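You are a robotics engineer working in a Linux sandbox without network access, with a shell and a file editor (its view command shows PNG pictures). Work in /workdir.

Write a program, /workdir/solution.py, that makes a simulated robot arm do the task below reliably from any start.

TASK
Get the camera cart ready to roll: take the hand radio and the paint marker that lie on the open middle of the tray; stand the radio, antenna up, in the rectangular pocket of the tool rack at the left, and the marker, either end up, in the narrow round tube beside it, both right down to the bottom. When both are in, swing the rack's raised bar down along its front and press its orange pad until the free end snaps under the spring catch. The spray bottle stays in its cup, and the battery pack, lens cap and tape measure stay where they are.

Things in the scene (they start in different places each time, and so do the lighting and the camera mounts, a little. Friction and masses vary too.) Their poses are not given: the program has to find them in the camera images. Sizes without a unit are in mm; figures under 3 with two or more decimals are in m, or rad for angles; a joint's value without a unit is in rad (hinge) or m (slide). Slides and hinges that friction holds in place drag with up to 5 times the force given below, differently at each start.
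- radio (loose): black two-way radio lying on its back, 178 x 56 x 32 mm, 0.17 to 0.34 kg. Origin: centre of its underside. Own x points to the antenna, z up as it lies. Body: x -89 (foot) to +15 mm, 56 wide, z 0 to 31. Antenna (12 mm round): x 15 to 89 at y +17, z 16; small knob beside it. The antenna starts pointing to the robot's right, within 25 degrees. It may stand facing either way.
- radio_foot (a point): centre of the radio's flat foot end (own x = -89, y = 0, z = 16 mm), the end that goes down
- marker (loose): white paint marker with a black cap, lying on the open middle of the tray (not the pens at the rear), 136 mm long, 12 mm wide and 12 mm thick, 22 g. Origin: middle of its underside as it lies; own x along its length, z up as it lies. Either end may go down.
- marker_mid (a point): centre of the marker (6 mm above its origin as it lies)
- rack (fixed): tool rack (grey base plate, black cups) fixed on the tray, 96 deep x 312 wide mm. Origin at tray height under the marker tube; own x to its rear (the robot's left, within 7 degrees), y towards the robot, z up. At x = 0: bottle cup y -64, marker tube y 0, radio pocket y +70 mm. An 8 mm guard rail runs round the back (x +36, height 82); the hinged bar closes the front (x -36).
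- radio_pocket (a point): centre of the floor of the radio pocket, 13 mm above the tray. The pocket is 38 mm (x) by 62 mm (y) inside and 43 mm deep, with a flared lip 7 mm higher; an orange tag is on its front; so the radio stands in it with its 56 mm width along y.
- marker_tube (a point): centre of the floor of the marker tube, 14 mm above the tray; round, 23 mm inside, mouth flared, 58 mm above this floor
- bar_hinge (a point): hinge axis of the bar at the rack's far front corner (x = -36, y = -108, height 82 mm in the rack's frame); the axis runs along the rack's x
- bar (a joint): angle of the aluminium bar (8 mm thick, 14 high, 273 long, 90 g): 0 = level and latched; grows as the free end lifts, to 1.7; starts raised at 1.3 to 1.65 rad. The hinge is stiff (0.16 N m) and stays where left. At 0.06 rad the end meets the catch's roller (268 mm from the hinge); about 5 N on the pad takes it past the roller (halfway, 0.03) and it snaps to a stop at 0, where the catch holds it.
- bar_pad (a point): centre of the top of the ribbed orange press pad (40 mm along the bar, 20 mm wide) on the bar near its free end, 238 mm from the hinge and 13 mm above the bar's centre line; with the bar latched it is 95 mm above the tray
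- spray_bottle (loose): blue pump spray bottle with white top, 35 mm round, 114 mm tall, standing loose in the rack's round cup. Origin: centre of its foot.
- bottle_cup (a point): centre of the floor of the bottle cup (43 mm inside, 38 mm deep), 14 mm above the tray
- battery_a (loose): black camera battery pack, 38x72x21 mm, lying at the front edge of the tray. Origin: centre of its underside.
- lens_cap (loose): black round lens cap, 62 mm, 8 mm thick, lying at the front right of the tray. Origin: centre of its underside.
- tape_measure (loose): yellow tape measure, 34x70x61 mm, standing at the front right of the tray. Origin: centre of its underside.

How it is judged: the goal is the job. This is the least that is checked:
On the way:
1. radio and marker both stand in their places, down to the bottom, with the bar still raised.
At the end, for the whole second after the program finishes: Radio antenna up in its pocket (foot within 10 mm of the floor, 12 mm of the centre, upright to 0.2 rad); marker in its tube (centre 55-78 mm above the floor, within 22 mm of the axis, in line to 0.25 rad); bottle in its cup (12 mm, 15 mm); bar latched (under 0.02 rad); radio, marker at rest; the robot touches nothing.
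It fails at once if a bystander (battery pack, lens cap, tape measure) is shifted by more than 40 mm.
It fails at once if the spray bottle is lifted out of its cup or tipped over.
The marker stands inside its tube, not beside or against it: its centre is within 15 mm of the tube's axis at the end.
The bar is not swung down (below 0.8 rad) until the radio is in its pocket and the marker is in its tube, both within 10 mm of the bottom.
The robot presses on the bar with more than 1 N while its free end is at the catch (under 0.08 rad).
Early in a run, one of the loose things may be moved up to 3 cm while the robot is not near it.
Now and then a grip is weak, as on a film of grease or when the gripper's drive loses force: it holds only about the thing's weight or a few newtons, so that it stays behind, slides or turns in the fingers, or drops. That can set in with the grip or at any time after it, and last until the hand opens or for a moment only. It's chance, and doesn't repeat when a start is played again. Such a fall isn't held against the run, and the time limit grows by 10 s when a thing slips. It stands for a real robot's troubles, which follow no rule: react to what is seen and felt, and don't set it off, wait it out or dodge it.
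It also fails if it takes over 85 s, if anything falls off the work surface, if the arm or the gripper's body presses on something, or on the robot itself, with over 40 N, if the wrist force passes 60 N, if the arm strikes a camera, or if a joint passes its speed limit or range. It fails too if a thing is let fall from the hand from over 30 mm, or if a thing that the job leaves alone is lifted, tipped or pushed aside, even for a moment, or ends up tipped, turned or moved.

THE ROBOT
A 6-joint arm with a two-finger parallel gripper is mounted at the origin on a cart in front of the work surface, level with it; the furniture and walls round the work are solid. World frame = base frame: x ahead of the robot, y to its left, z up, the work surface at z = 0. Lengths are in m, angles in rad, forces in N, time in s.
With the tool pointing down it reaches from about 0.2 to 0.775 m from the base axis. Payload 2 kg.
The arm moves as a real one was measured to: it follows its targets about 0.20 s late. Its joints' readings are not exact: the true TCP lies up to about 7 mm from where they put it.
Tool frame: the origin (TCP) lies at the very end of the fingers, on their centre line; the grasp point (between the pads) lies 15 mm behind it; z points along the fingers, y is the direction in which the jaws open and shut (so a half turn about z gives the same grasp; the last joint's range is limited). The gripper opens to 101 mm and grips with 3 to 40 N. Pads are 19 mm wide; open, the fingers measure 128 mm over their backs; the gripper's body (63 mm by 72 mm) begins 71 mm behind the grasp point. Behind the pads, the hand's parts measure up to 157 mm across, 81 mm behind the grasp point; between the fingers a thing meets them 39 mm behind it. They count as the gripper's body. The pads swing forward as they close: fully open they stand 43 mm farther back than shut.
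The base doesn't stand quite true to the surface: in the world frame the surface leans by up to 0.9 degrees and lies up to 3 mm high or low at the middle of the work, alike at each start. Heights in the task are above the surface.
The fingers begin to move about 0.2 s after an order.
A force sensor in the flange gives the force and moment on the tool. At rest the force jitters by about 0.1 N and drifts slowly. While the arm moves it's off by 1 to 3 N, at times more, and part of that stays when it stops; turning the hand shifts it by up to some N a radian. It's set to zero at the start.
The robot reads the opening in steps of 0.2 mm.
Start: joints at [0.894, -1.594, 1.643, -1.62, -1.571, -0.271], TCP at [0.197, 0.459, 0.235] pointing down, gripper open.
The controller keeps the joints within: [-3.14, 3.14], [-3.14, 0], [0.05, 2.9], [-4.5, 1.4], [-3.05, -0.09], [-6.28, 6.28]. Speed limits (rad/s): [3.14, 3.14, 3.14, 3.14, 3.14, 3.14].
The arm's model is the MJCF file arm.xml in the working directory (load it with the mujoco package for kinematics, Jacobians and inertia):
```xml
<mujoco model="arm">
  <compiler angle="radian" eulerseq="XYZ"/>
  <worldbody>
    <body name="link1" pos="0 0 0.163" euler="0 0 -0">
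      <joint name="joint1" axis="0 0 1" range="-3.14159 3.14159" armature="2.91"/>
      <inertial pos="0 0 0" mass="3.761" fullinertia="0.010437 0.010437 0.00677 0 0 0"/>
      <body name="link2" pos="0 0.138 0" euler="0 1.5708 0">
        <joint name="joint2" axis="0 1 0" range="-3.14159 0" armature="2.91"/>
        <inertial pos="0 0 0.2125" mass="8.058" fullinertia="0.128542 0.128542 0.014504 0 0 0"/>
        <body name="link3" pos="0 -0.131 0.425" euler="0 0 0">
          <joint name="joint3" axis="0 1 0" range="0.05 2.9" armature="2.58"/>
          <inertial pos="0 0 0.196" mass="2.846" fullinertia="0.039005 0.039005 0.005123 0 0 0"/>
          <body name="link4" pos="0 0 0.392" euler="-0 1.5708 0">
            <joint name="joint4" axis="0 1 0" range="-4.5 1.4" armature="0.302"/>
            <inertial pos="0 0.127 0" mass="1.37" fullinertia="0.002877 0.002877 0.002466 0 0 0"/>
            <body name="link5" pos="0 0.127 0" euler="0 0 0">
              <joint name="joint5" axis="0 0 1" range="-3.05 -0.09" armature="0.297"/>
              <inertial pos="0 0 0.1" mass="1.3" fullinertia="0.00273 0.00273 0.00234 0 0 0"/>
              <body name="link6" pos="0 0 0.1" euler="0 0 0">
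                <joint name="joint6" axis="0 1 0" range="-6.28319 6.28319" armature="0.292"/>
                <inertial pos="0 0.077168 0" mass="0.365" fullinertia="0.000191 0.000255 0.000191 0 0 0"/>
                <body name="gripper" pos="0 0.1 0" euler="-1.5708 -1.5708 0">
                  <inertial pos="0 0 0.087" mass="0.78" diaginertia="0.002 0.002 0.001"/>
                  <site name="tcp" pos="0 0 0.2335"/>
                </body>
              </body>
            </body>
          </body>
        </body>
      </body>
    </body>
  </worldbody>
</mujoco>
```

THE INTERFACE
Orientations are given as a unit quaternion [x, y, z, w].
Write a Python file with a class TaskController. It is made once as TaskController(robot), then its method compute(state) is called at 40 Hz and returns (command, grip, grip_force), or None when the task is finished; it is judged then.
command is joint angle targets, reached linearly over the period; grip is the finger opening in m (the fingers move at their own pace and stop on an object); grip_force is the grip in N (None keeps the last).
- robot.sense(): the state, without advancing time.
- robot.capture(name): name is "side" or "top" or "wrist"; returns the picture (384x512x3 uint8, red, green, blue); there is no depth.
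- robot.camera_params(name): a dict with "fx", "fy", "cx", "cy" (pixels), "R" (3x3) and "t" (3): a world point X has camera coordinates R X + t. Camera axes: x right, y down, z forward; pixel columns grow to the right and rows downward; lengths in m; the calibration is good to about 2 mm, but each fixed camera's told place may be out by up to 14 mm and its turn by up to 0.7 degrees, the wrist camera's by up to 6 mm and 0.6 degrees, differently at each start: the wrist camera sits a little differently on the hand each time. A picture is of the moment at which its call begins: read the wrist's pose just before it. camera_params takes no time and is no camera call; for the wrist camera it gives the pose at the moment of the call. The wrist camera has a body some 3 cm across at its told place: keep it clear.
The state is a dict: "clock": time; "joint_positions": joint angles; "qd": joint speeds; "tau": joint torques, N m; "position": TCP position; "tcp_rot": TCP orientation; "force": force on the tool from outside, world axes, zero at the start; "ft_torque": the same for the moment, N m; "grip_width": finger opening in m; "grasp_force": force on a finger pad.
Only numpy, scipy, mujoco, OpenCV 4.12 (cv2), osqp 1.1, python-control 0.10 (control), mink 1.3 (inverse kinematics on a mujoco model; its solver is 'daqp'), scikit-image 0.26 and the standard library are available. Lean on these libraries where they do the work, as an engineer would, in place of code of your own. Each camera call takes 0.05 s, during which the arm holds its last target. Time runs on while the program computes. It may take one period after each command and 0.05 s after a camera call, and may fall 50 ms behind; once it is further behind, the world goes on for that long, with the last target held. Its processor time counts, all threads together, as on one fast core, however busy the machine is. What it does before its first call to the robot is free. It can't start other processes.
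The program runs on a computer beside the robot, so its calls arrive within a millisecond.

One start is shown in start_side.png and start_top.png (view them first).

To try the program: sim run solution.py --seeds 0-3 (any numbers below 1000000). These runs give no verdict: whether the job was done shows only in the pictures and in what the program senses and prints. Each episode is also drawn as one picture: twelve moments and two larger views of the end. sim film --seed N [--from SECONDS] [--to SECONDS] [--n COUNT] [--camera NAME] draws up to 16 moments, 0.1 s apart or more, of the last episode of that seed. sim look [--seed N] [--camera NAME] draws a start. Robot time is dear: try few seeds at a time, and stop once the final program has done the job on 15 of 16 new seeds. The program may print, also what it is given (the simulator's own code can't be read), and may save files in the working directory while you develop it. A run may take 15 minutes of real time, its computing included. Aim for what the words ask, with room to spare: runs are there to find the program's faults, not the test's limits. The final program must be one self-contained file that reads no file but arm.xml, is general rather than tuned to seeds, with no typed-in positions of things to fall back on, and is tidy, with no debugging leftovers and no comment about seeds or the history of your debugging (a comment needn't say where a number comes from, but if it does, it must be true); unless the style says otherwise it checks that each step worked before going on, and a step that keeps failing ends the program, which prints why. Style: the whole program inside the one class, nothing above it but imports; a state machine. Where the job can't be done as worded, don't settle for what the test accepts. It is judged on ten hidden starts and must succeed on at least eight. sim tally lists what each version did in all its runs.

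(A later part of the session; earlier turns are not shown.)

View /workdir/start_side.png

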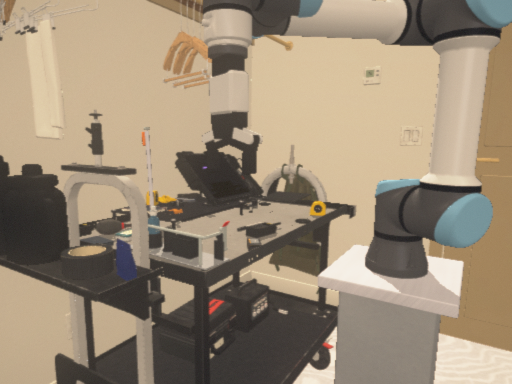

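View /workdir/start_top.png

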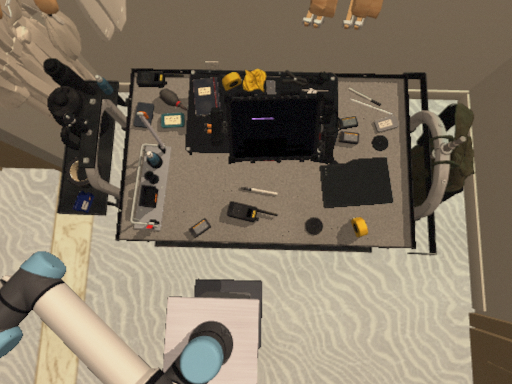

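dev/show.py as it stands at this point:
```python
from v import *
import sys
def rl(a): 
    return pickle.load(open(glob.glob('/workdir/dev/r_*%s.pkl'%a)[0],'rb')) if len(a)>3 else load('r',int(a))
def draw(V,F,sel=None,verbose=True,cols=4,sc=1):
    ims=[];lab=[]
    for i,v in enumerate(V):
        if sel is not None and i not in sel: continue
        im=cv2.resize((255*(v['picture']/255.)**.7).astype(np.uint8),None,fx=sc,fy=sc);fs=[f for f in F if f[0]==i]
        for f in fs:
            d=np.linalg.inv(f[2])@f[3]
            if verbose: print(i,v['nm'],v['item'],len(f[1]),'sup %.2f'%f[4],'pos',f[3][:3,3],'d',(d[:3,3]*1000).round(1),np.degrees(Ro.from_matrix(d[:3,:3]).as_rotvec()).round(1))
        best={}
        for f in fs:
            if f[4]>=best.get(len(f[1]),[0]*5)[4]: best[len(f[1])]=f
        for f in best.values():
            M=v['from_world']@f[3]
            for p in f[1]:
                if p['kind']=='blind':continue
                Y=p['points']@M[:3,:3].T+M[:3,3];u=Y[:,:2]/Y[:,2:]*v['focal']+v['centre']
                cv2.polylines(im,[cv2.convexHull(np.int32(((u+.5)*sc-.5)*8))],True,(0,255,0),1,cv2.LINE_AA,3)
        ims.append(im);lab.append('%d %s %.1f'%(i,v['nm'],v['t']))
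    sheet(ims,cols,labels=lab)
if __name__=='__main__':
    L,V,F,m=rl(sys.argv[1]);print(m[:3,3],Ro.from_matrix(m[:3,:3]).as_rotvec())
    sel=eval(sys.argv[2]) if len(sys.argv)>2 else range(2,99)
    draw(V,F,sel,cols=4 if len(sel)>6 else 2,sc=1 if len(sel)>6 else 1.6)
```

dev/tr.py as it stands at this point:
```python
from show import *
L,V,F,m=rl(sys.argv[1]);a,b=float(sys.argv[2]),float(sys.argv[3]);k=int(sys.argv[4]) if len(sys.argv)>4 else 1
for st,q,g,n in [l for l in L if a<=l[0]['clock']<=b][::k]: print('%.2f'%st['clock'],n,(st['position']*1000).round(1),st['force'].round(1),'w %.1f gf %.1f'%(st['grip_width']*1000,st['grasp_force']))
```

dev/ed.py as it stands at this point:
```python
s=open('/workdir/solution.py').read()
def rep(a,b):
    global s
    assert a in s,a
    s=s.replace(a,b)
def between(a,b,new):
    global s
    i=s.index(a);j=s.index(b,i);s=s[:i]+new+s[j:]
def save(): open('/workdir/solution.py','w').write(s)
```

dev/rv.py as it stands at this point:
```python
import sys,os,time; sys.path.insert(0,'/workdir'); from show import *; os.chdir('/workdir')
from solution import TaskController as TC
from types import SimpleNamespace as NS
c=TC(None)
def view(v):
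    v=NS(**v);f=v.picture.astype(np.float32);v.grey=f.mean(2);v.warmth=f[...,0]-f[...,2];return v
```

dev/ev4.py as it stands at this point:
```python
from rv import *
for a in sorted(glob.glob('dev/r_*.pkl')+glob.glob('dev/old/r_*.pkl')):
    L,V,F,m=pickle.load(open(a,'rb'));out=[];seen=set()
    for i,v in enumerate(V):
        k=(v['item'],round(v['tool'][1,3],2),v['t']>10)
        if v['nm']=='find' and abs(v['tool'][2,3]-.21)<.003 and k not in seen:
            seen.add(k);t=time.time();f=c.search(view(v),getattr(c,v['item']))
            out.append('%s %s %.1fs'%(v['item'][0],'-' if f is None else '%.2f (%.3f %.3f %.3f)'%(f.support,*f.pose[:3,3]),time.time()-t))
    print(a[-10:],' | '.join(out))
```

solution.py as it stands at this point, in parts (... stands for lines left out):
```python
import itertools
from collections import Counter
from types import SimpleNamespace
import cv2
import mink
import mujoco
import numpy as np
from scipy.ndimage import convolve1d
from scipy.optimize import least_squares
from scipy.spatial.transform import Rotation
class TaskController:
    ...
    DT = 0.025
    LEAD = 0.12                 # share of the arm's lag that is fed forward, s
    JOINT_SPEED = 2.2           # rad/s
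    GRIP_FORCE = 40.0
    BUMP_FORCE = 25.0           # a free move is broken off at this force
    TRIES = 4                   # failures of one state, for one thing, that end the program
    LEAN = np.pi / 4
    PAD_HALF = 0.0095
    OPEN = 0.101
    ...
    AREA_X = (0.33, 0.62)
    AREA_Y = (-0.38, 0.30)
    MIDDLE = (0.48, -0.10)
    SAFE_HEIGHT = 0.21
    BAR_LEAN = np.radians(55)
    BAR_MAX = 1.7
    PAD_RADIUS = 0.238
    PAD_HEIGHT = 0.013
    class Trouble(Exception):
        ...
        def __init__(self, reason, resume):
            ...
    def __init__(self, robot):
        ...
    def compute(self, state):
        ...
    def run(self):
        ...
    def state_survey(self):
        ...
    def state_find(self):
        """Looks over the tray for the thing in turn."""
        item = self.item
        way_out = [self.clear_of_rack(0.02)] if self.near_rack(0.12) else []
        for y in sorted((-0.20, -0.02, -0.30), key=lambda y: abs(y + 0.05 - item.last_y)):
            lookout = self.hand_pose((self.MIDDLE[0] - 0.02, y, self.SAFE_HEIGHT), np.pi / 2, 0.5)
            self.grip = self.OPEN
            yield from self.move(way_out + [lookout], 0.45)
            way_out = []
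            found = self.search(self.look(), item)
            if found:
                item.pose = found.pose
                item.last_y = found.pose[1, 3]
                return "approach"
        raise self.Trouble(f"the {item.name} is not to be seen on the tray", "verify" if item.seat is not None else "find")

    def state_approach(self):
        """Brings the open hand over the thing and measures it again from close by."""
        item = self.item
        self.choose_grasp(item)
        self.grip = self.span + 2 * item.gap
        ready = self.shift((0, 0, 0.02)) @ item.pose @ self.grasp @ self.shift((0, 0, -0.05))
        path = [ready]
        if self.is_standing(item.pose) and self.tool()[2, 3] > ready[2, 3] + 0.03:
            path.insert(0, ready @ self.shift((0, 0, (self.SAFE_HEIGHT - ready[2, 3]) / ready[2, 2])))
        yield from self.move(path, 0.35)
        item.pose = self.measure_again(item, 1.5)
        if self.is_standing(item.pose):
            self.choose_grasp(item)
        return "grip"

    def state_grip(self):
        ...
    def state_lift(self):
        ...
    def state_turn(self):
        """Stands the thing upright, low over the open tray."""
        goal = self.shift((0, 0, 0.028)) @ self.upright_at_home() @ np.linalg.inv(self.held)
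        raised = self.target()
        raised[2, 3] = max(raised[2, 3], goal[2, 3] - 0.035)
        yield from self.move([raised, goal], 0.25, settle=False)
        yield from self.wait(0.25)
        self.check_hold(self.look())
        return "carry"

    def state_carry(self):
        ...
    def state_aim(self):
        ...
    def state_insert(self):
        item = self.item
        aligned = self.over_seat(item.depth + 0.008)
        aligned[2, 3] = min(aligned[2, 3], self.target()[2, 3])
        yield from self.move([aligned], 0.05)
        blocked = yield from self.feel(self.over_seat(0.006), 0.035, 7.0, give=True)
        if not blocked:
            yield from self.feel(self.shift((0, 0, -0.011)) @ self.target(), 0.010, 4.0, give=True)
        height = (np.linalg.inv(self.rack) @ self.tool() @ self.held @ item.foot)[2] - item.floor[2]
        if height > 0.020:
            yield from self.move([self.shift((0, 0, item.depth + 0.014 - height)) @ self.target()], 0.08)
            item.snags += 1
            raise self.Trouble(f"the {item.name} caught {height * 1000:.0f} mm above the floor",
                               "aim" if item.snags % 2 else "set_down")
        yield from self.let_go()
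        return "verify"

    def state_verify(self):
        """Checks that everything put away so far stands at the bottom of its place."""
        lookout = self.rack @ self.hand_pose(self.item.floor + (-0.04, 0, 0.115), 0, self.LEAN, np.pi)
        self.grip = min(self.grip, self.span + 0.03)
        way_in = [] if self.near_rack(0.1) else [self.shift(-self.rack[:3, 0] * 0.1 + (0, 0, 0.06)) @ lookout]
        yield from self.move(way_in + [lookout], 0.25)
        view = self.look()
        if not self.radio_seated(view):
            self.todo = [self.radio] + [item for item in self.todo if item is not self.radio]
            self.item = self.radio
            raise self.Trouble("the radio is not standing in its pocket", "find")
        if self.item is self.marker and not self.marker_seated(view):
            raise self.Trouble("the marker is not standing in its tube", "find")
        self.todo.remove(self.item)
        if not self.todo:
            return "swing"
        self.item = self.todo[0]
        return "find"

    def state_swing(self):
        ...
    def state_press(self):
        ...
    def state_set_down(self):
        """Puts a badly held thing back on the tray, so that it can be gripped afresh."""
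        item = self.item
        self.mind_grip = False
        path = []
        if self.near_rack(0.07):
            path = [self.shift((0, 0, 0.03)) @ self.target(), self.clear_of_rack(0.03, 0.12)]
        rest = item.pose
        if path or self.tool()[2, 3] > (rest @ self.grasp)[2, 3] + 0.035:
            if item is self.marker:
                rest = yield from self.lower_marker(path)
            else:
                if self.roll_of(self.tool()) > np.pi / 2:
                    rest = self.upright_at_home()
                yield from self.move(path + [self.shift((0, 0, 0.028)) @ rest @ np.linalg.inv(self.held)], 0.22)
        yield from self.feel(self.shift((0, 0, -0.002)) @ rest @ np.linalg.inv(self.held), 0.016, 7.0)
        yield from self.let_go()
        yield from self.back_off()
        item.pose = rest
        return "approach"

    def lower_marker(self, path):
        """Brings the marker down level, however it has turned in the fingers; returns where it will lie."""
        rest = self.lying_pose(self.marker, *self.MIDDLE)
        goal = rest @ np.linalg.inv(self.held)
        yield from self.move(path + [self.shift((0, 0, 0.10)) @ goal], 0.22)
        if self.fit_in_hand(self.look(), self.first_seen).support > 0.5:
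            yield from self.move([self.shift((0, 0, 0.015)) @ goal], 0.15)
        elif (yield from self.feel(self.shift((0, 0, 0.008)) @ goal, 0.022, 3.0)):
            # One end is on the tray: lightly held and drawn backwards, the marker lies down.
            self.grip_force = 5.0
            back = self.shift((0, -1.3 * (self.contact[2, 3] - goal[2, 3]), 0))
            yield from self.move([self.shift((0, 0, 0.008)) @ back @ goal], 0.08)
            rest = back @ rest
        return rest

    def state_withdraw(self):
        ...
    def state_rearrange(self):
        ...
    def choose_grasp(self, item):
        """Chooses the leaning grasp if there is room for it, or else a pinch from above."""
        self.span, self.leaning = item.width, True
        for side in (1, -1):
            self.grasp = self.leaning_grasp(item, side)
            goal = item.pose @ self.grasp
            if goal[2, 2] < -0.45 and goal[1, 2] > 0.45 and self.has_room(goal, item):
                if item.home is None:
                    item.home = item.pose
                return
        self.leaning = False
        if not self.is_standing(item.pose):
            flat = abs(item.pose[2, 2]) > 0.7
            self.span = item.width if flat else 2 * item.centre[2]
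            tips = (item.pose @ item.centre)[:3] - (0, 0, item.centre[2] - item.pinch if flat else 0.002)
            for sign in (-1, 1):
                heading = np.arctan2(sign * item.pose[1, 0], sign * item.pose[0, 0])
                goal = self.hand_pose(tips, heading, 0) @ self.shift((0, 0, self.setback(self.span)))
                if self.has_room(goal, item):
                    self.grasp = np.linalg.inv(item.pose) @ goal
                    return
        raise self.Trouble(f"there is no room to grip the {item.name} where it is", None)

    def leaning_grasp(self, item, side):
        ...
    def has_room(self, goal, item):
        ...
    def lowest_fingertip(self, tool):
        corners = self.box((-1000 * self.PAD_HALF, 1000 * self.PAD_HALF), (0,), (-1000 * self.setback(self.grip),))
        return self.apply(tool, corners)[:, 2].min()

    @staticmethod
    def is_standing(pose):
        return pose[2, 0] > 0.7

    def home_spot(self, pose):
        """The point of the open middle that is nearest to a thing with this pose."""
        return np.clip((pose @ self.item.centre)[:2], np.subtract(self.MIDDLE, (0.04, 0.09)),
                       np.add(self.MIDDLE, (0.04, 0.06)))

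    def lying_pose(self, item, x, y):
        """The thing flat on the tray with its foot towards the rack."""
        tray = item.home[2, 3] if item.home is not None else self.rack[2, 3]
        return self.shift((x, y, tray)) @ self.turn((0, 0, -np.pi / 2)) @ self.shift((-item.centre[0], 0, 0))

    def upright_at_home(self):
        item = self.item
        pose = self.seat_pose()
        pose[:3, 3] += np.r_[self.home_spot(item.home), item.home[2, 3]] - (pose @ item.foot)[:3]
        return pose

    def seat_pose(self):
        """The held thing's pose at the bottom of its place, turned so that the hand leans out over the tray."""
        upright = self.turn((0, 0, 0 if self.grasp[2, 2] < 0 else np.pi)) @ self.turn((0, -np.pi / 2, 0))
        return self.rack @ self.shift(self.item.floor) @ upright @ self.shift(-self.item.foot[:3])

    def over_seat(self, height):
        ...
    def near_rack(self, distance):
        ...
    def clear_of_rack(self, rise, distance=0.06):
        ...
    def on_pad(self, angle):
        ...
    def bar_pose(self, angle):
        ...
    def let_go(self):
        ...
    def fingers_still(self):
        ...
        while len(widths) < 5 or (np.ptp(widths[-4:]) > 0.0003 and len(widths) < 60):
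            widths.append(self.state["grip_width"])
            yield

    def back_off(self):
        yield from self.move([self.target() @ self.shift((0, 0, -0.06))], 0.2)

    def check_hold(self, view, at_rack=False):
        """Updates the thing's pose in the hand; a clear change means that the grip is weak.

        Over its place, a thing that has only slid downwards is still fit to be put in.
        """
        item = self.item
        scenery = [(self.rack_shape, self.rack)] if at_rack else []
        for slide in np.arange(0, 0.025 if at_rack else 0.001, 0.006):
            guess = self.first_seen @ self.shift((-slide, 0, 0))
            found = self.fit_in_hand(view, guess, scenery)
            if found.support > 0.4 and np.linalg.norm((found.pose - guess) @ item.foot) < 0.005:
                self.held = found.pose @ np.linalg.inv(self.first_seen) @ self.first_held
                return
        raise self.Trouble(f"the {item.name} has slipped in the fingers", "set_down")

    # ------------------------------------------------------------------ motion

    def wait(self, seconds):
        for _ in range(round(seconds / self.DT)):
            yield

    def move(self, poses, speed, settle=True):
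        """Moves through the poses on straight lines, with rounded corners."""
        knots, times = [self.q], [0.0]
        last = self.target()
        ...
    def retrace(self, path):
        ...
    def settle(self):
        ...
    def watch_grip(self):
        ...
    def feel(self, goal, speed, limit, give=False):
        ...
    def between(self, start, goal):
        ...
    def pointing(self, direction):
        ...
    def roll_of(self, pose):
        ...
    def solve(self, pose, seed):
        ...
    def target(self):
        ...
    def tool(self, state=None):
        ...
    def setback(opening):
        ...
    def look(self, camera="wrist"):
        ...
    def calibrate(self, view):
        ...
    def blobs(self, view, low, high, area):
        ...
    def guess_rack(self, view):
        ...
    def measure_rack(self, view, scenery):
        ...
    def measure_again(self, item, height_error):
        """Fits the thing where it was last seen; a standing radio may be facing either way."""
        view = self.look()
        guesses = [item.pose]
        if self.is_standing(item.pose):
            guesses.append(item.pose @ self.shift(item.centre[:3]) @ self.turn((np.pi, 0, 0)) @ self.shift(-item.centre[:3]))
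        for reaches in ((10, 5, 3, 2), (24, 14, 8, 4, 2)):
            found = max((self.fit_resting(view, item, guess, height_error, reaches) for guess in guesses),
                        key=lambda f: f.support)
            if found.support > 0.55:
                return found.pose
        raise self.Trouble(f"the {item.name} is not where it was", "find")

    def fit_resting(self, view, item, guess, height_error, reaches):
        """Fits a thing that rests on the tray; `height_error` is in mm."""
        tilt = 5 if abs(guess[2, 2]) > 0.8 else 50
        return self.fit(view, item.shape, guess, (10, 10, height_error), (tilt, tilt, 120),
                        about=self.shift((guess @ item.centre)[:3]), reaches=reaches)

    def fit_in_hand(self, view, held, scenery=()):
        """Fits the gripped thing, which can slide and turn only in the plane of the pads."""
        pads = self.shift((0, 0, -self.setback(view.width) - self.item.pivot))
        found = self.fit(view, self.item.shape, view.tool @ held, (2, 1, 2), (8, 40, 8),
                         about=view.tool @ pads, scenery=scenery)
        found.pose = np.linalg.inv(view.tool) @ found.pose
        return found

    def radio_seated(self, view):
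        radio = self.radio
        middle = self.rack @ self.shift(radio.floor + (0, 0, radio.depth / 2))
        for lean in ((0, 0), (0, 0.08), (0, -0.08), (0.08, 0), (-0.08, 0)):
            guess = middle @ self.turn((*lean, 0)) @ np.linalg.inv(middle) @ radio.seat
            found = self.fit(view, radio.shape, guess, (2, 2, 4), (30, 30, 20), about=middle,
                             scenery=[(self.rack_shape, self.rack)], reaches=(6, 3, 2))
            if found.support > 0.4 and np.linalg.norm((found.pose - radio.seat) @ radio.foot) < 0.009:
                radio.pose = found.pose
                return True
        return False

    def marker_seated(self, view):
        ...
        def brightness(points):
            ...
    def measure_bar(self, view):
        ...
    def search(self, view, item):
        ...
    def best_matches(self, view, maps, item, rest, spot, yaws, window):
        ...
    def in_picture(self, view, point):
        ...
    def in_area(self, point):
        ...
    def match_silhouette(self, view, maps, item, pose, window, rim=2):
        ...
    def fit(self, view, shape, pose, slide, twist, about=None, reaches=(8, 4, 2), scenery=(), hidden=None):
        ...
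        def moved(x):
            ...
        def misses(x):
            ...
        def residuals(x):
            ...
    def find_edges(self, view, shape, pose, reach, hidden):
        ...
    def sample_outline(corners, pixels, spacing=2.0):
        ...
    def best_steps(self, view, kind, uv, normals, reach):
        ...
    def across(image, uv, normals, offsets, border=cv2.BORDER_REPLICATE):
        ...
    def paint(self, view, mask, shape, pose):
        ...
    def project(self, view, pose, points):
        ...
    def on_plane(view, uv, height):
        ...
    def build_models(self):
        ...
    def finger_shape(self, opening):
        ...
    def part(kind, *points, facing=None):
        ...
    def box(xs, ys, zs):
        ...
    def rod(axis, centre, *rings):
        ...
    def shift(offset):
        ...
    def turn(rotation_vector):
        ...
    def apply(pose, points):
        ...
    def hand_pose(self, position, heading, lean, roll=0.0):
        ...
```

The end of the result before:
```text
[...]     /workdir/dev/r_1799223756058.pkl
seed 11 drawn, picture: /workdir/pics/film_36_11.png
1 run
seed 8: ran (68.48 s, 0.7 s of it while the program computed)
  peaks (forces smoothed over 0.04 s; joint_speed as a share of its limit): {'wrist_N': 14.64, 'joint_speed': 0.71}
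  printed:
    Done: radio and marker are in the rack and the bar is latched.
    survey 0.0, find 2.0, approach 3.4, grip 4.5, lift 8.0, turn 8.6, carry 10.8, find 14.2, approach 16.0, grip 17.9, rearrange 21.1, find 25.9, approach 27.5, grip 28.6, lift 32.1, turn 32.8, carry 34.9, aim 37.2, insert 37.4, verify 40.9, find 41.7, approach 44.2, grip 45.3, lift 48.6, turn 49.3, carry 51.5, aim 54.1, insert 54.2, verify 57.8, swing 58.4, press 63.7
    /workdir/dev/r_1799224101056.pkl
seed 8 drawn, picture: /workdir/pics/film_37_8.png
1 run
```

```bash
cd /workdir/dev; python show.py 101056 "range(8,16)" >/dev/null; cp /tmp/t.png /tmp/s.png; python show.py 756058 "list(range(8,17))+list(range(30,37))" | grep -v "find.*sup 0.[01]"; python tr.py 756058 63 65.5 4; python tr.py 756058 20 26 8; sim tally | tail -3
```

View /tmp/t.png

View /tmp/s.png

```text
[0.0013 0.0047 0.0042] [-0.0017  0.0018  0.0016]
8 approach radio 4 sup 0.16 pos [ 0.4642 -0.1212  0.0878] d [-0.1 -1.6  9.3] [-9.4 -1.9  1. ]
8 approach radio 4 sup 0.29 pos [ 0.4578 -0.1524  0.0856] d [-2.3 -1.5 -9. ] [-8.7  3.   0.5]
8 approach radio 4 sup 0.95 pos [ 0.4775 -0.1353  0.0908] d [  2.5 -16.4  21.9] [-10.2  -8.    1.6]
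8 approach radio 4 sup 0.50 pos [ 0.473  -0.162   0.0861] d [ -2.2  14.6 -16.9] [ 5.5  6.6 -2.5]
9 grip radio 4 sup 0.91 pos [ 0.4771 -0.1367  0.0918] d [1.2 0.  1.3] [ 0.1 -0.9  0. ]
9 grip radio 4 sup 0.80 pos [ 0.4696 -0.1605  0.0846] d [-2.4 -0.8  5. ] [-1.7  0.1 -0.1]
10 grip radio 4 sup 0.98 pos [ 0.4774 -0.1362  0.0918] d [-0.1  0.  -0.5] [ 0.   0.1 -0.1]
11 lift radio 4 sup 1.00 pos [ 0.4775 -0.1347  0.1156] d [-1.3  0.2 -1.4] [-0.   1.4  0.2]
12 turn radio 4 sup 0.88 pos [ 0.4635 -0.1113  0.1158] d [-1.2  0.1 -1.1] [0.  1.2 0.2]
13 aim radio 9 sup 0.96 pos [0.5603 0.2166 0.0028] d [ 0.8 -0.6  0.2] [ 0.3 -0.2  0.4]
13 aim radio 4 sup 0.75 pos [0.4883 0.2436 0.166 ] d [-1.5 -0.5 -3.9] [ 0.1 -1.2 -0.4]
13 aim radio 4 sup 0.25 pos [0.4883 0.2435 0.1625] d [ 1.  -0.5 -3.8] [ 0.  -0.8 -0.3]
13 aim radio 4 sup 0.02 pos [0.4885 0.2431 0.1562] d [ 0.7 -0.6 -3.3] [-0.1 -1.5 -0.4]
13 aim radio 4 sup 0.02 pos [0.489  0.2418 0.1461] d [-3.4 -1.  -1.8] [-0.  -0.  -0.2]
13 aim radio 4 sup 0.02 pos [0.4893 0.2415 0.14  ] d [-3.5 -1.2 -1.4] [-0.   0.3 -0.2]
14 approach radio 4 sup 0.02 pos [ 0.4614 -0.11    0.0887] d [ 0.9  2.7 -2. ] [ 1.9  0.4 -0.4]
14 approach radio 4 sup 0.49 pos [ 0.4578 -0.1433  0.0888] d [ 1.  -2.9  0.4] [1.7 1.1 0.1]
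14 approach radio 4 sup 0.02 pos [ 0.4548 -0.1284  0.0947] d [ 7.   7.3 17.1] [ -2.1 -10.4   3.5]
14 approach radio 4 sup 0.50 pos [ 0.4578 -0.1434  0.0888] d [ 1.  -2.9  0.3] [1.8 1.2 0.1]
15 find radio 4 sup 0.62 pos [ 0.4605 -0.1504  0.0322] d [ 0.2  3.3 -0.6] [-0.   0.   3.4]
15 find radio 4 sup 0.62 pos [ 0.4605 -0.1504  0.0322] d [ 0.   1.4 -0.6] [-0.   0.   3.4]
15 find radio 4 sup 1.00 pos [ 0.4516 -0.2238  0.032 ] d [-0.2 -1.8 -0.4] [ 0. -0. -4.]
16 approach radio 4 sup 0.98 pos [ 0.4488 -0.2239  0.0328] d [ 0.5  2.7 -0.8] [0.1 0.1 0.3]
30 lift marker 2 sup 0.89 pos [ 0.5407 -0.1899  0.0275] d [ 0.   0.1 -0.2] [-0.   0.   0.1]
31 turn marker 2 sup 0.59 pos [ 0.5189 -0.1829  0.0953] d [-0.3  0.1 -0.4] [-0.   0.  -0.1]
32 aim marker 9 sup 0.99 pos [0.5602 0.2156 0.0018] d [-1.1  0.  -1. ] [-0.   0.1 -0. ]
32 aim marker 2 sup 0.79 pos [0.557  0.2218 0.1568] d [0.1 0.3 0.6] [ 0.  -0.5  0.1]
33 aim marker 9 sup 0.98 pos [0.5601 0.2156 0.0017] d [-0.   0.1 -0. ] [0.  0.1 0. ]
33 aim marker 2 sup 0.10 pos [0.5575 0.2203 0.1553] d [-1.1  0.3  1.9] [0.  1.  0.1]
33 aim marker 2 sup 0.10 pos [0.5576 0.2208 0.1504] d [0.  0.3 1.3] [0.  0.5 0.1]
33 aim marker 2 sup 0.20 pos [0.5577 0.2209 0.1445] d [0.1 0.4 1.2] [0.  0.4 0.1]
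33 aim marker 2 sup 0.18 pos [0.5578 0.2208 0.1384] d [0.1 0.4 1.2] [0.  0.4 0. ]
33 aim marker 2 sup 0.09 pos [0.558  0.2195 0.1315] d [-0.9  0.3  2.5] [0.  1.4 0.1]
34 set_down marker 2 sup 0.28 pos [ 0.4798 -0.0988  0.1   ] d [-0.9 -0.2  0.5] [-0.   0.6  0.1]
35 approach marker 2 sup 0.12 pos [ 0.4815 -0.1247 -0.0002] d [-0.1  1.5 -0.1] [-0.  -0.  -0.5]
35 approach marker 2 sup 0.15 pos [ 0.4705 -0.1238 -0.0001] d [-1.  -9.5  0. ] [-0.   0.  -0.5]
36 find marker 2 sup 0.99 pos [ 0.4832 -0.0724 -0.0012] d [ 2.5  0.3 -1.2] [-0.  -0.  -1.2]
63.00 insert [556.6 214.1 164.6] [ 0.3 -0.1 -0.6] w 8.6 gf 34.7
63.10 insert [556.7 214.1 163.7] [-0.4 -0.1 -0.2] w 8.6 gf 34.7
63.20 insert [556.8 214.2 159.9] [-1.1 -0.5  1.5] w 14.8 gf 0.0
63.30 insert [556.8 214.3 157.4] [-0.2  0.5 -0. ] w 10.8 gf 4.4
63.40 insert [556.9 214.3 157. ] [-0.2  0.7  1.1] w 12.7 gf 0.0
63.50 insert [557.  214.3 155.6] [-0.7  0.8  0.3] w 15.0 gf 0.0
63.60 insert [557.1 214.3 153. ] [-0.1  0.2  0.5] w 15.0 gf 0.0
63.70 insert [557.1 214.3 149.8] [ 0.9 -0.4  0.9] w 15.0 gf 0.0
63.80 insert [557.2 214.2 146.5] [-0.1  0.3  1.3] w 12.9 gf 0.0
63.90 insert [558.5 214.9 145.5] [-1.2 -0.9 25.1] w 8.2 gf 35.0
64.00 insert [558.  214.6 145.9] [-1.1 -0.6  9.6] w 8.2 gf 34.3
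64.10 insert [557.5 214.3 146.2] [-0.2 -0.5  1.7] w 8.2 gf 34.6
64.20 insert [557.2 214.3 146.7] [-0.1 -0.1  0.5] w 8.0 gf 34.7
64.30 insert [557.1 214.2 150.7] [-0.6  0.2  0.3] w 8.0 gf 34.7
64.40 insert [557.3 214.2 158.3] [0.5 0.3 0.2] w 8.0 gf 34.7
64.50 insert [557.4 214.2 163.5] [-0.4  1.2  0.5] w 8.0 gf 34.7
64.65 set_down [557.2 214.2 164.3] [-0.8  0.5 -0.6] w 8.0 gf 34.7
64.75 set_down [557.2 214.3 164.2] [-0.5  0.4 -0.4] w 8.0 gf 34.7
64.85 set_down [557.1 214.2 166. ] [-1.   0.1 -1.1] w 8.0 gf 34.7
64.95 set_down [557.1 213.4 175.9] [-1.9  2.  -0.4] w 8.0 gf 34.7
65.05 set_down [556.6 206.5 189.1] [-1.6  3.8  0.3] w 8.0 gf 34.8
65.15 set_down [554.9 189.4 194.3] [-0.1  4.1  0.3] w 8.0 gf 34.9
65.25 set_down [552.7 167.5 194.5] [-0.2  1.2  0.9] w 8.0 gf 34.8
65.35 set_down [550.5 145.1 194.3] [-0.6  0.   1.3] w 8.0 gf 34.9
65.45 set_down [548.2 123.  194. ] [ 0.8 -1.3  0.7] w 8.0 gf 34.9
20.00 aim [487.6 235.8 137.1] [-0.1 -0.7 -2.2] w 52.3 gf 51.0
20.30 set_down [487.5 235.3 137.2] [-0.1 -0.5 -2.7] w 52.3 gf 51.0
20.50 set_down [487.4 233.6 152.6] [-0.6  2.3 -2.2] w 52.3 gf 51.1
20.70 set_down [484.9 204.8 167.3] [-0.3  1.2 -2.6] w 52.3 gf 51.0
20.90 set_down [480.3 160.5 167. ] [-1.5 -1.  -2.5] w 52.3 gf 51.0
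21.10 set_down [476.1 116.8 165.1] [-0.6  0.9 -2.3] w 52.3 gf 51.0
21.30 set_down [473.6  75.  153. ] [ 1.6  0.4 -1.5] w 52.3 gf 51.0
21.50 set_down [471.6  33.4 138.5] [ 0.3 -0.8 -2.4] w 52.3 gf 51.0
21.70 set_down [469.6  -8.1 124.1] [-0.9  1.4 -2.2] w 52.3 gf 51.0
21.90 set_down [467.5 -49.6 109.8] [-0.6  2.5 -2. ] w 52.3 gf 51.0
22.10 set_down [465.5 -91.   95.5] [-1.6 -0.7 -1.8] w 52.3 gf 51.0
22.30 set_down [ 464.  -116.8   86.4] [-0.6 -0.  -3. ] w 52.3 gf 51.0
22.50 set_down [ 464.  -117.3   86.2] [ 0.4  0.2 -1.5] w 52.3 gf 51.1
22.70 set_down [ 464.  -117.    85.6] [ 0.4 -0.  -1.7] w 52.3 gf 51.1
22.90 set_down [ 464.1 -116.9   83. ] [ 0.  -0.7 -1.9] w 52.3 gf 51.1
23.10 set_down [ 464.1 -116.9   79.9] [-0.  -0.6 -2. ] w 52.3 gf 51.1
23.30 set_down [ 464.1 -116.9   76.7] [-0.3 -0.2 -2.1] w 52.3 gf 51.1
23.50 set_down [ 464.1 -116.9   73.5] [-0.4  0.5 -2.2] w 52.3 gf 51.1
23.70 set_down [ 464.1 -116.9   70.3] [-0.3  0.7 -1.7] w 52.3 gf 51.1
23.90 set_down [ 464.1 -116.9   67.1] [-0.3 -0.2 -1.7] w 52.3 gf 51.1
24.10 set_down [ 464.3 -116.8   64.3] [-2.4 -2.3 16.7] w 52.3 gf 52.4
24.30 set_down [ 464.2 -116.8   64.8] [-0.3  0.6  0.6] w 52.3 gf 51.1
24.50 set_down [ 464.1 -116.9   65.2] [-0.8 -0.3 -0.1] w 54.5 gf 0.4
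24.70 set_down [ 464.2 -116.8   65.5] [-0.9  0.   0.6] w 71.1 gf 0.0
24.90 set_down [ 464.1 -117.    65.6] [-0.7  0.4 -0.1] w 71.1 gf 0.0
25.10 set_down [ 462.4 -131.1   79.3] [-0.6 -0.7 -1.5] w 71.1 gf 0.0
25.30 set_down [ 459.5 -157.   103.7] [-1.5 -2.2  0.7] w 71.1 gf 0.0
25.50 set_down [ 458.9 -160.5  107.3] [-1.  -0.3  0.3] w 71.1 gf 0.0
25.70 approach [ 458.9 -159.3  107.3] [-0.9 -0.6 -0.5] w 71.1 gf 0.0
25.95 find [ 459.9 -151.3  112.7] [ 0.2 -0.3  0.6] w 73.0 gf 0.0
version 15, dev/dbg.py: 1 runs, on seeds 11; peak wrist force 21 N, highest fall 33 mm, largest shift of a thing to be left alone 0 mm
version 16, dev/dbg.py: 1 runs, on seeds 8; peak wrist force 15 N, highest fall 31 mm, largest shift of a thing to be left alone 0 mm
The program as it stands hasn't run.
```

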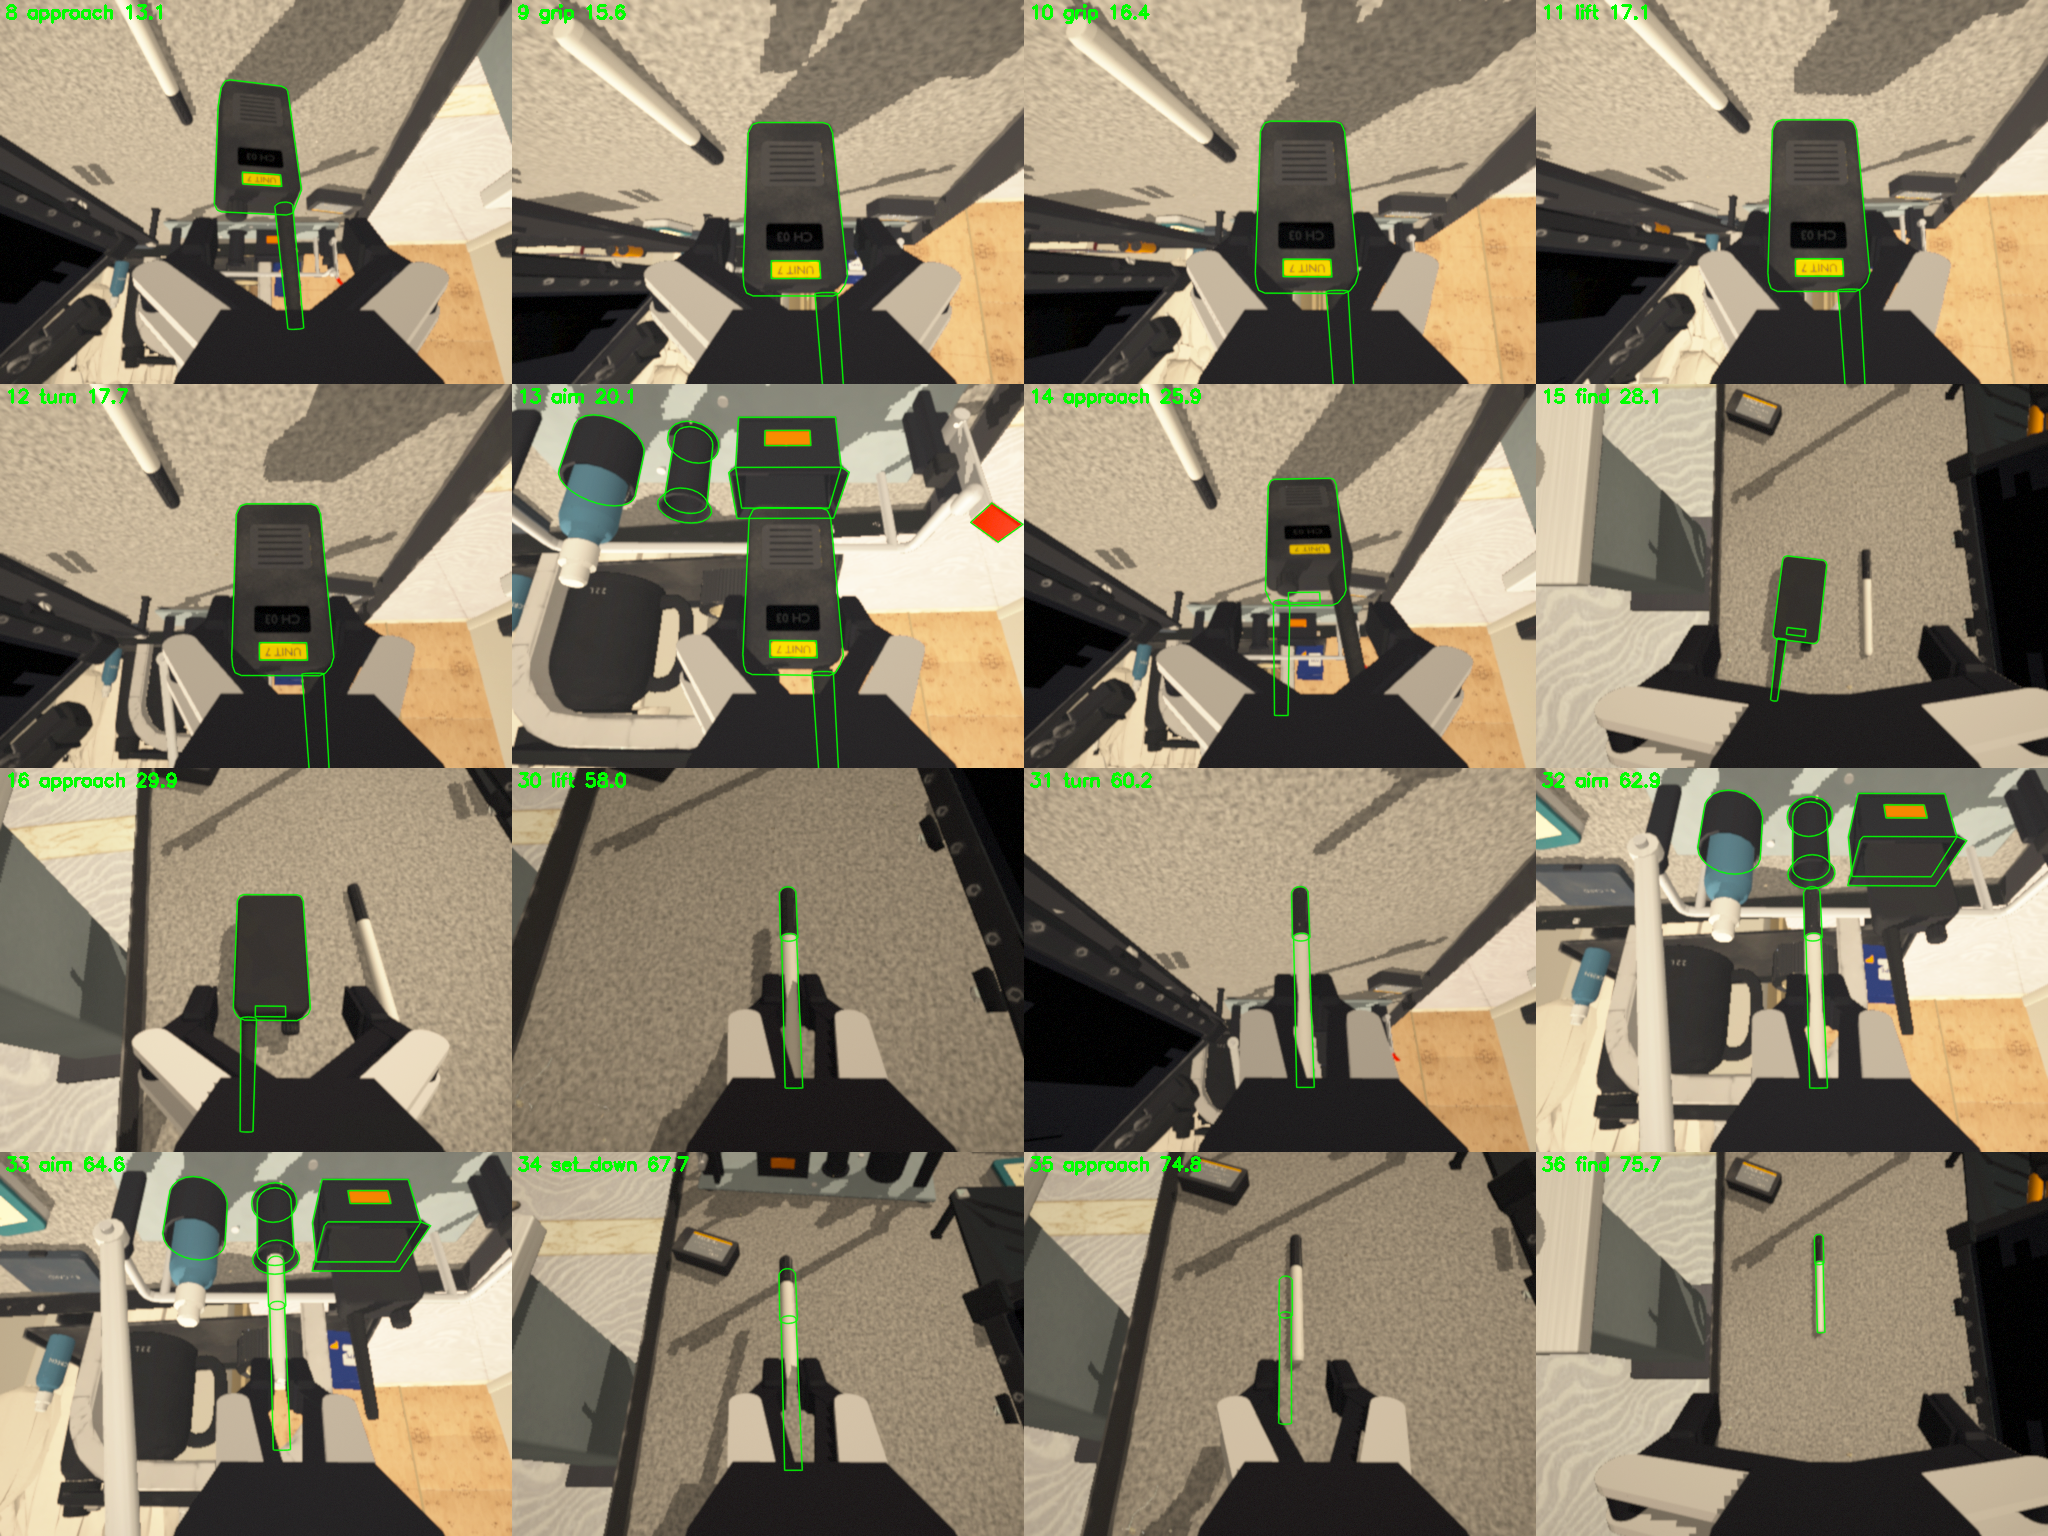

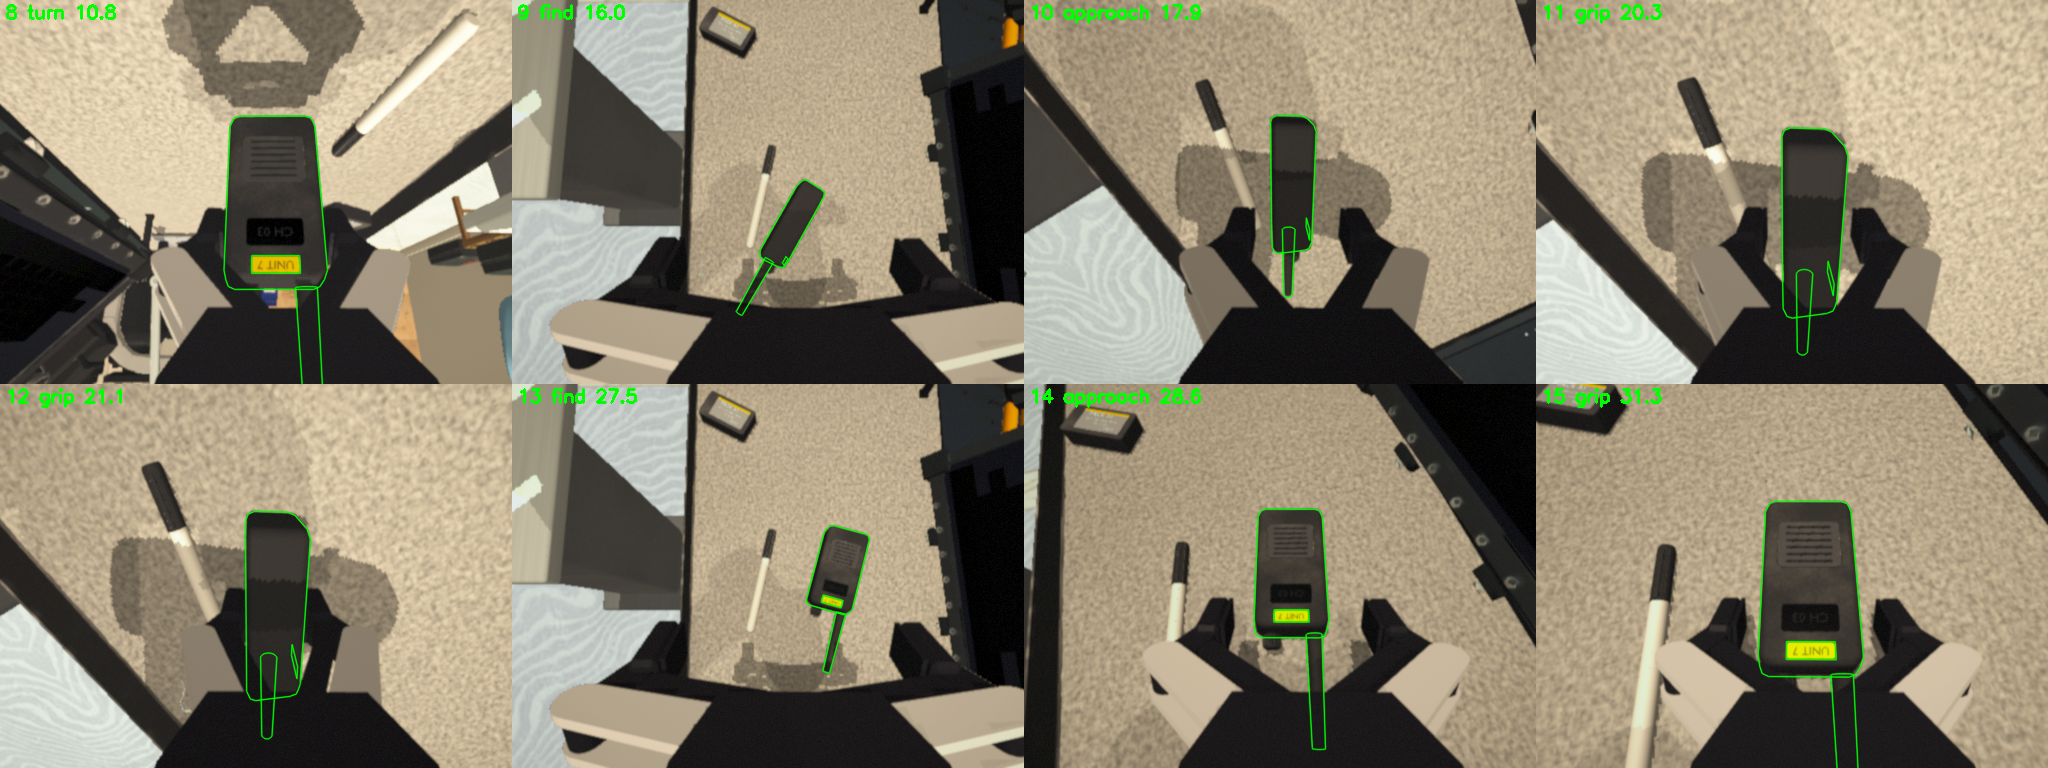

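```bash
cd /workdir/dev; python - <<'E'
from ed import *
between("            if item is self.marker:\n                rest = yield","        yield from self.feel(self.shift((0, 0, -0.002))",'''            rest = yield from (self.lower_marker(path) if item is self.marker else self.lower_radio(path))
''')
rep('''    def lower_marker(''','''    def lower_radio(self, path):
        """Brings the radio down level, since it stands poorly on its foot; returns where it will lie."""
        rest = self.radio.pose
        if self.is_standing(rest):
            rest = self.radio.home if self.grasp[2, 2] < 0 else self.turned_over(self.radio.home)
        goal = rest @ np.linalg.inv(self.held)
        if self.roll_of(self.tool()) > self.roll_of(goal) + 0.5:
            path = path + [self.shift((0, 0, 0.085)) @ goal]
        yield from self.move(path + [self.shift((0, 0, 0.028)) @ goal], 0.22)
        return rest

    def lower_marker(''')
rep('''            guesses.append(item.pose @ self.shift(item.centre[:3]) @ self.turn((np.pi, 0, 0)) @ self.shift(-item.centre[:3]))
''','''            guesses.append(self.turned_over(item.pose))
''')
rep('''    def home_spot(''','''    def turned_over(self, pose):
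        """The pose after half a turn about the thing's length."""
        centre = self.item.centre[:3]
        return pose @ self.shift(centre) @ self.turn((np.pi, 0, 0)) @ self.shift(-centre)

    def home_spot(''')
between("    def upright_at_home(","    def seat_pose","")
rep('''        goal = self.shift((0, 0, 0.028)) @ self.upright_at_home() @ np.linalg.inv(self.held)
''','''        item = self.item
        upright = self.seat_pose()
        upright[:3, 3] += np.r_[self.home_spot(item.home), item.home[2, 3] + 0.028] - (upright @ item.foot)[:3]
        goal = upright @ np.linalg.inv(self.held)
''')
rep("if item.home is None:\n                    item.home = item.pose","if item.home is None:\n                    item.home = item.pose if item.pose[2, 2] > 0.8 else self.lying_pose(item, *self.home_spot(item.pose))")
between("    def check_hold(","    # ------------------------------------------------------------------ motion",'''    def check_hold(self, view, at_rack=False):
        """Updates the thing's pose in the hand; a clear change means that the grip is weak.

        In front of the black rack little of the outline shows, so there the earlier pose is
        kept if it still fits. A thing that has only slid downwards can still be put in.
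        """
        item = self.item
        scenery = [(self.rack_shape, self.rack)] if at_rack else []
        last_seen = self.held @ np.linalg.inv(self.first_held) @ self.first_seen
        if at_rack and self.fit_in_hand(view, last_seen, scenery, freedom=0.25).support > 0.6:
            return
        for slide in (0, 0.006, 0.012, 0.018, 0.024) if at_rack else (0,):
            guess = self.first_seen @ self.shift((-slide, 0, 0))
            found = self.fit_in_hand(view, guess, scenery)
            if found.support > 0.4 and np.linalg.norm((found.pose - guess) @ item.foot) < 0.007:
                self.held = found.pose @ np.linalg.inv(self.first_seen) @ self.first_held
                return
        raise self.Trouble(f"the {item.name} has slipped in the fingers", "set_down")

''')
between("    def fit_in_hand(","        found.pose = np.linalg.inv(view.tool)",'''    def fit_in_hand(self, view, held, scenery=(), freedom=1.0):
        """Fits the gripped thing, which can slide and turn only in the plane of the pads."""
        pads = self.shift((0, 0, -self.setback(view.width) - self.item.pivot))
        found = self.fit(view, self.item.shape, view.tool @ held, (2 * freedom, 1, 2 * freedom), (8, 40 * freedom, 8),
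                         about=view.tool @ pads, scenery=scenery)
''')
rep("        if height > 0.020:\n","        if height > 0.020 and not self.is_seated(self.look(), item):\n")
rep("        if not self.radio_seated(view):","        if not self.is_seated(view, self.radio):")
rep("not self.marker_seated(view):","not self.is_seated(view, self.marker):")
rep("    def radio_seated(",'''    def is_seated(self, view, item):
        return self.radio_seated(view) if item is self.radio else self.marker_seated(view)

    def radio_seated(''')
rep("if found.support > 0.4 and np.linalg.norm((found.pose - radio.seat) @ radio.foot) < 0.009:","if found.support > 0.4 and np.linalg.norm((found.pose - radio.seat) @ radio.foot) < 0.009:")
save()
E
python - <<'E'
from rv import *
for a in sorted(glob.glob('dev/r_*.pkl')+glob.glob('dev/old/r_*.pkl'))[-22:]:
    L,V,F,m=pickle.load(open(a,'rb'));out=[]
    for i,v in enumerate(V):
        if v['nm']=='verify':
            w=view(v);c.rack=v['rack'];c.item=c.radio;r=[]
            for side in(1,-1):
                c.grasp=c.leaning_grasp(c.radio,side);seat=c.seat_pose();mid=c.rack@c.shift(c.radio.floor+(0,0,.025))
                fs=[c.fit(w,c.radio.shape,mid@c.turn((*l,0))@np.linalg.inv(mid)@seat,(2,2,4),(60,60,30),about=mid,scenery=[(c.rack_shape,c.rack)],reaches=(6,3,2)) for l in((0,0),(0,.08),(0,-.08),(.08,0),(-.08,0))]
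                f=max(fs,key=lambda f:f.support);r.append('%.2f lean %.2f foot %s'%(f.support,np.arccos(f.pose[2,0]),((f.pose-seat)@c.radio.foot*1000)[:3].round()))
            out.append(' / '.join(r))
    print(a[-10:],' | '.join(out))
c.rack=None
E
```

```text
488722.pkl 
499176.pkl 
565842.pkl 
587779.pkl 
601611.pkl 
603966.pkl 
913267.pkl 0.85 lean 0.05 foot [-1.  1. -1.] / 0.24 lean 0.07 foot [-1. -2. -1.] | 0.90 lean 0.02 foot [-1. -1. -2.] / 0.69 lean 0.09 foot [-1.  2. -1.]
122528.pkl 0.75 lean 0.06 foot [-1.  2. -1.] / 0.30 lean 0.05 foot [-1. -1. -1.] | 0.88 lean 0.03 foot [-1.  0. -1.] / 0.60 lean 0.05 foot [-1.  0. -2.]
124112.pkl 0.96 lean 0.03 foot [-1.  1. -2.] / 0.50 lean 0.06 foot [ 1. -0. -1.] | 0.96 lean 0.02 foot [-1. -2. -1.] / 0.88 lean 0.07 foot [-1.  2. -2.]
227678.pkl 0.88 lean 0.04 foot [-0.  1. -1.] / 0.48 lean 0.08 foot [-1. -2. -1.]
466969.pkl 0.85 lean 0.05 foot [ 1.  1. -1.] / 0.39 lean 0.05 foot [ 0. -0. -1.] | 0.93 lean 0.03 foot [ 0. -1. -1.] / 0.77 lean 0.06 foot [ 0.  1. -2.]
470184.pkl 0.90 lean 0.05 foot [-0.  1. -1.] / 0.36 lean 0.04 foot [-1. -0. -1.] | 0.91 lean 0.04 foot [-0. -1. -1.] / 0.70 lean 0.08 foot [-2.  1. -2.]
491850.pkl 0.83 lean 0.04 foot [ 0.  1. -2.] / 0.30 lean 0.08 foot [ 0. -2.  1.] | 0.88 lean 0.04 foot [-0.  1. -1.] / 0.63 lean 0.09 foot [-1.  2. -2.]
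538490.pkl 0.78 lean 0.05 foot [ 1.  2. -1.] / 0.38 lean 0.08 foot [ 0. -2. -1.] | 0.95 lean 0.04 foot [ 1. -0. -1.] / 0.83 lean 0.09 foot [ 0.  3. -2.]
136373.pkl 0.88 lean 0.04 foot [-1.  1. -1.] / 0.49 lean 0.05 foot [-2. -0. -1.] | 0.96 lean 0.04 foot [-1. -0. -1.] / 0.81 lean 0.03 foot [ 0. -1. -2.]
443947.pkl 0.02 lean 0.01 foot [ 0. -0. -1.] / 0.60 lean 0.10 foot [-0. -0. -2.] | 0.02 lean 0.13 foot [-0. -3. -0.] / 0.85 lean 0.13 foot [-1. -2. -1.]
196366.pkl 
605032.pkl 
836107.pkl 0.79 lean 0.05 foot [ 0.  1. -2.] / 0.39 lean 0.05 foot [ 0. -0. -2.] | 0.93 lean 0.06 foot [ 0.  1. -1.] / 0.76 lean 0.07 foot [ 1.  1. -2.]
244545.pkl 0.77 lean 0.11 foot [-2.  3. -3.] / 0.34 lean 0.07 foot [-1. -0. -1.] | 0.91 lean 0.13 foot [-2.  3. -1.] / 0.61 lean 0.14 foot [-1.  2. -0.]
756058.pkl 0.02 lean 0.02 foot [-3. -0. -2.] / 0.82 lean 0.12 foot [ 0. -2. -1.]
101056.pkl 0.98 lean 0.06 foot [ 0.  1. -2.] / 0.46 lean 0.08 foot [ 0. -2. -2.] | 0.94 lean 0.07 foot [-0.  1. -1.] / 0.67 lean 0.08 foot [ 0.  1. -2.]
```

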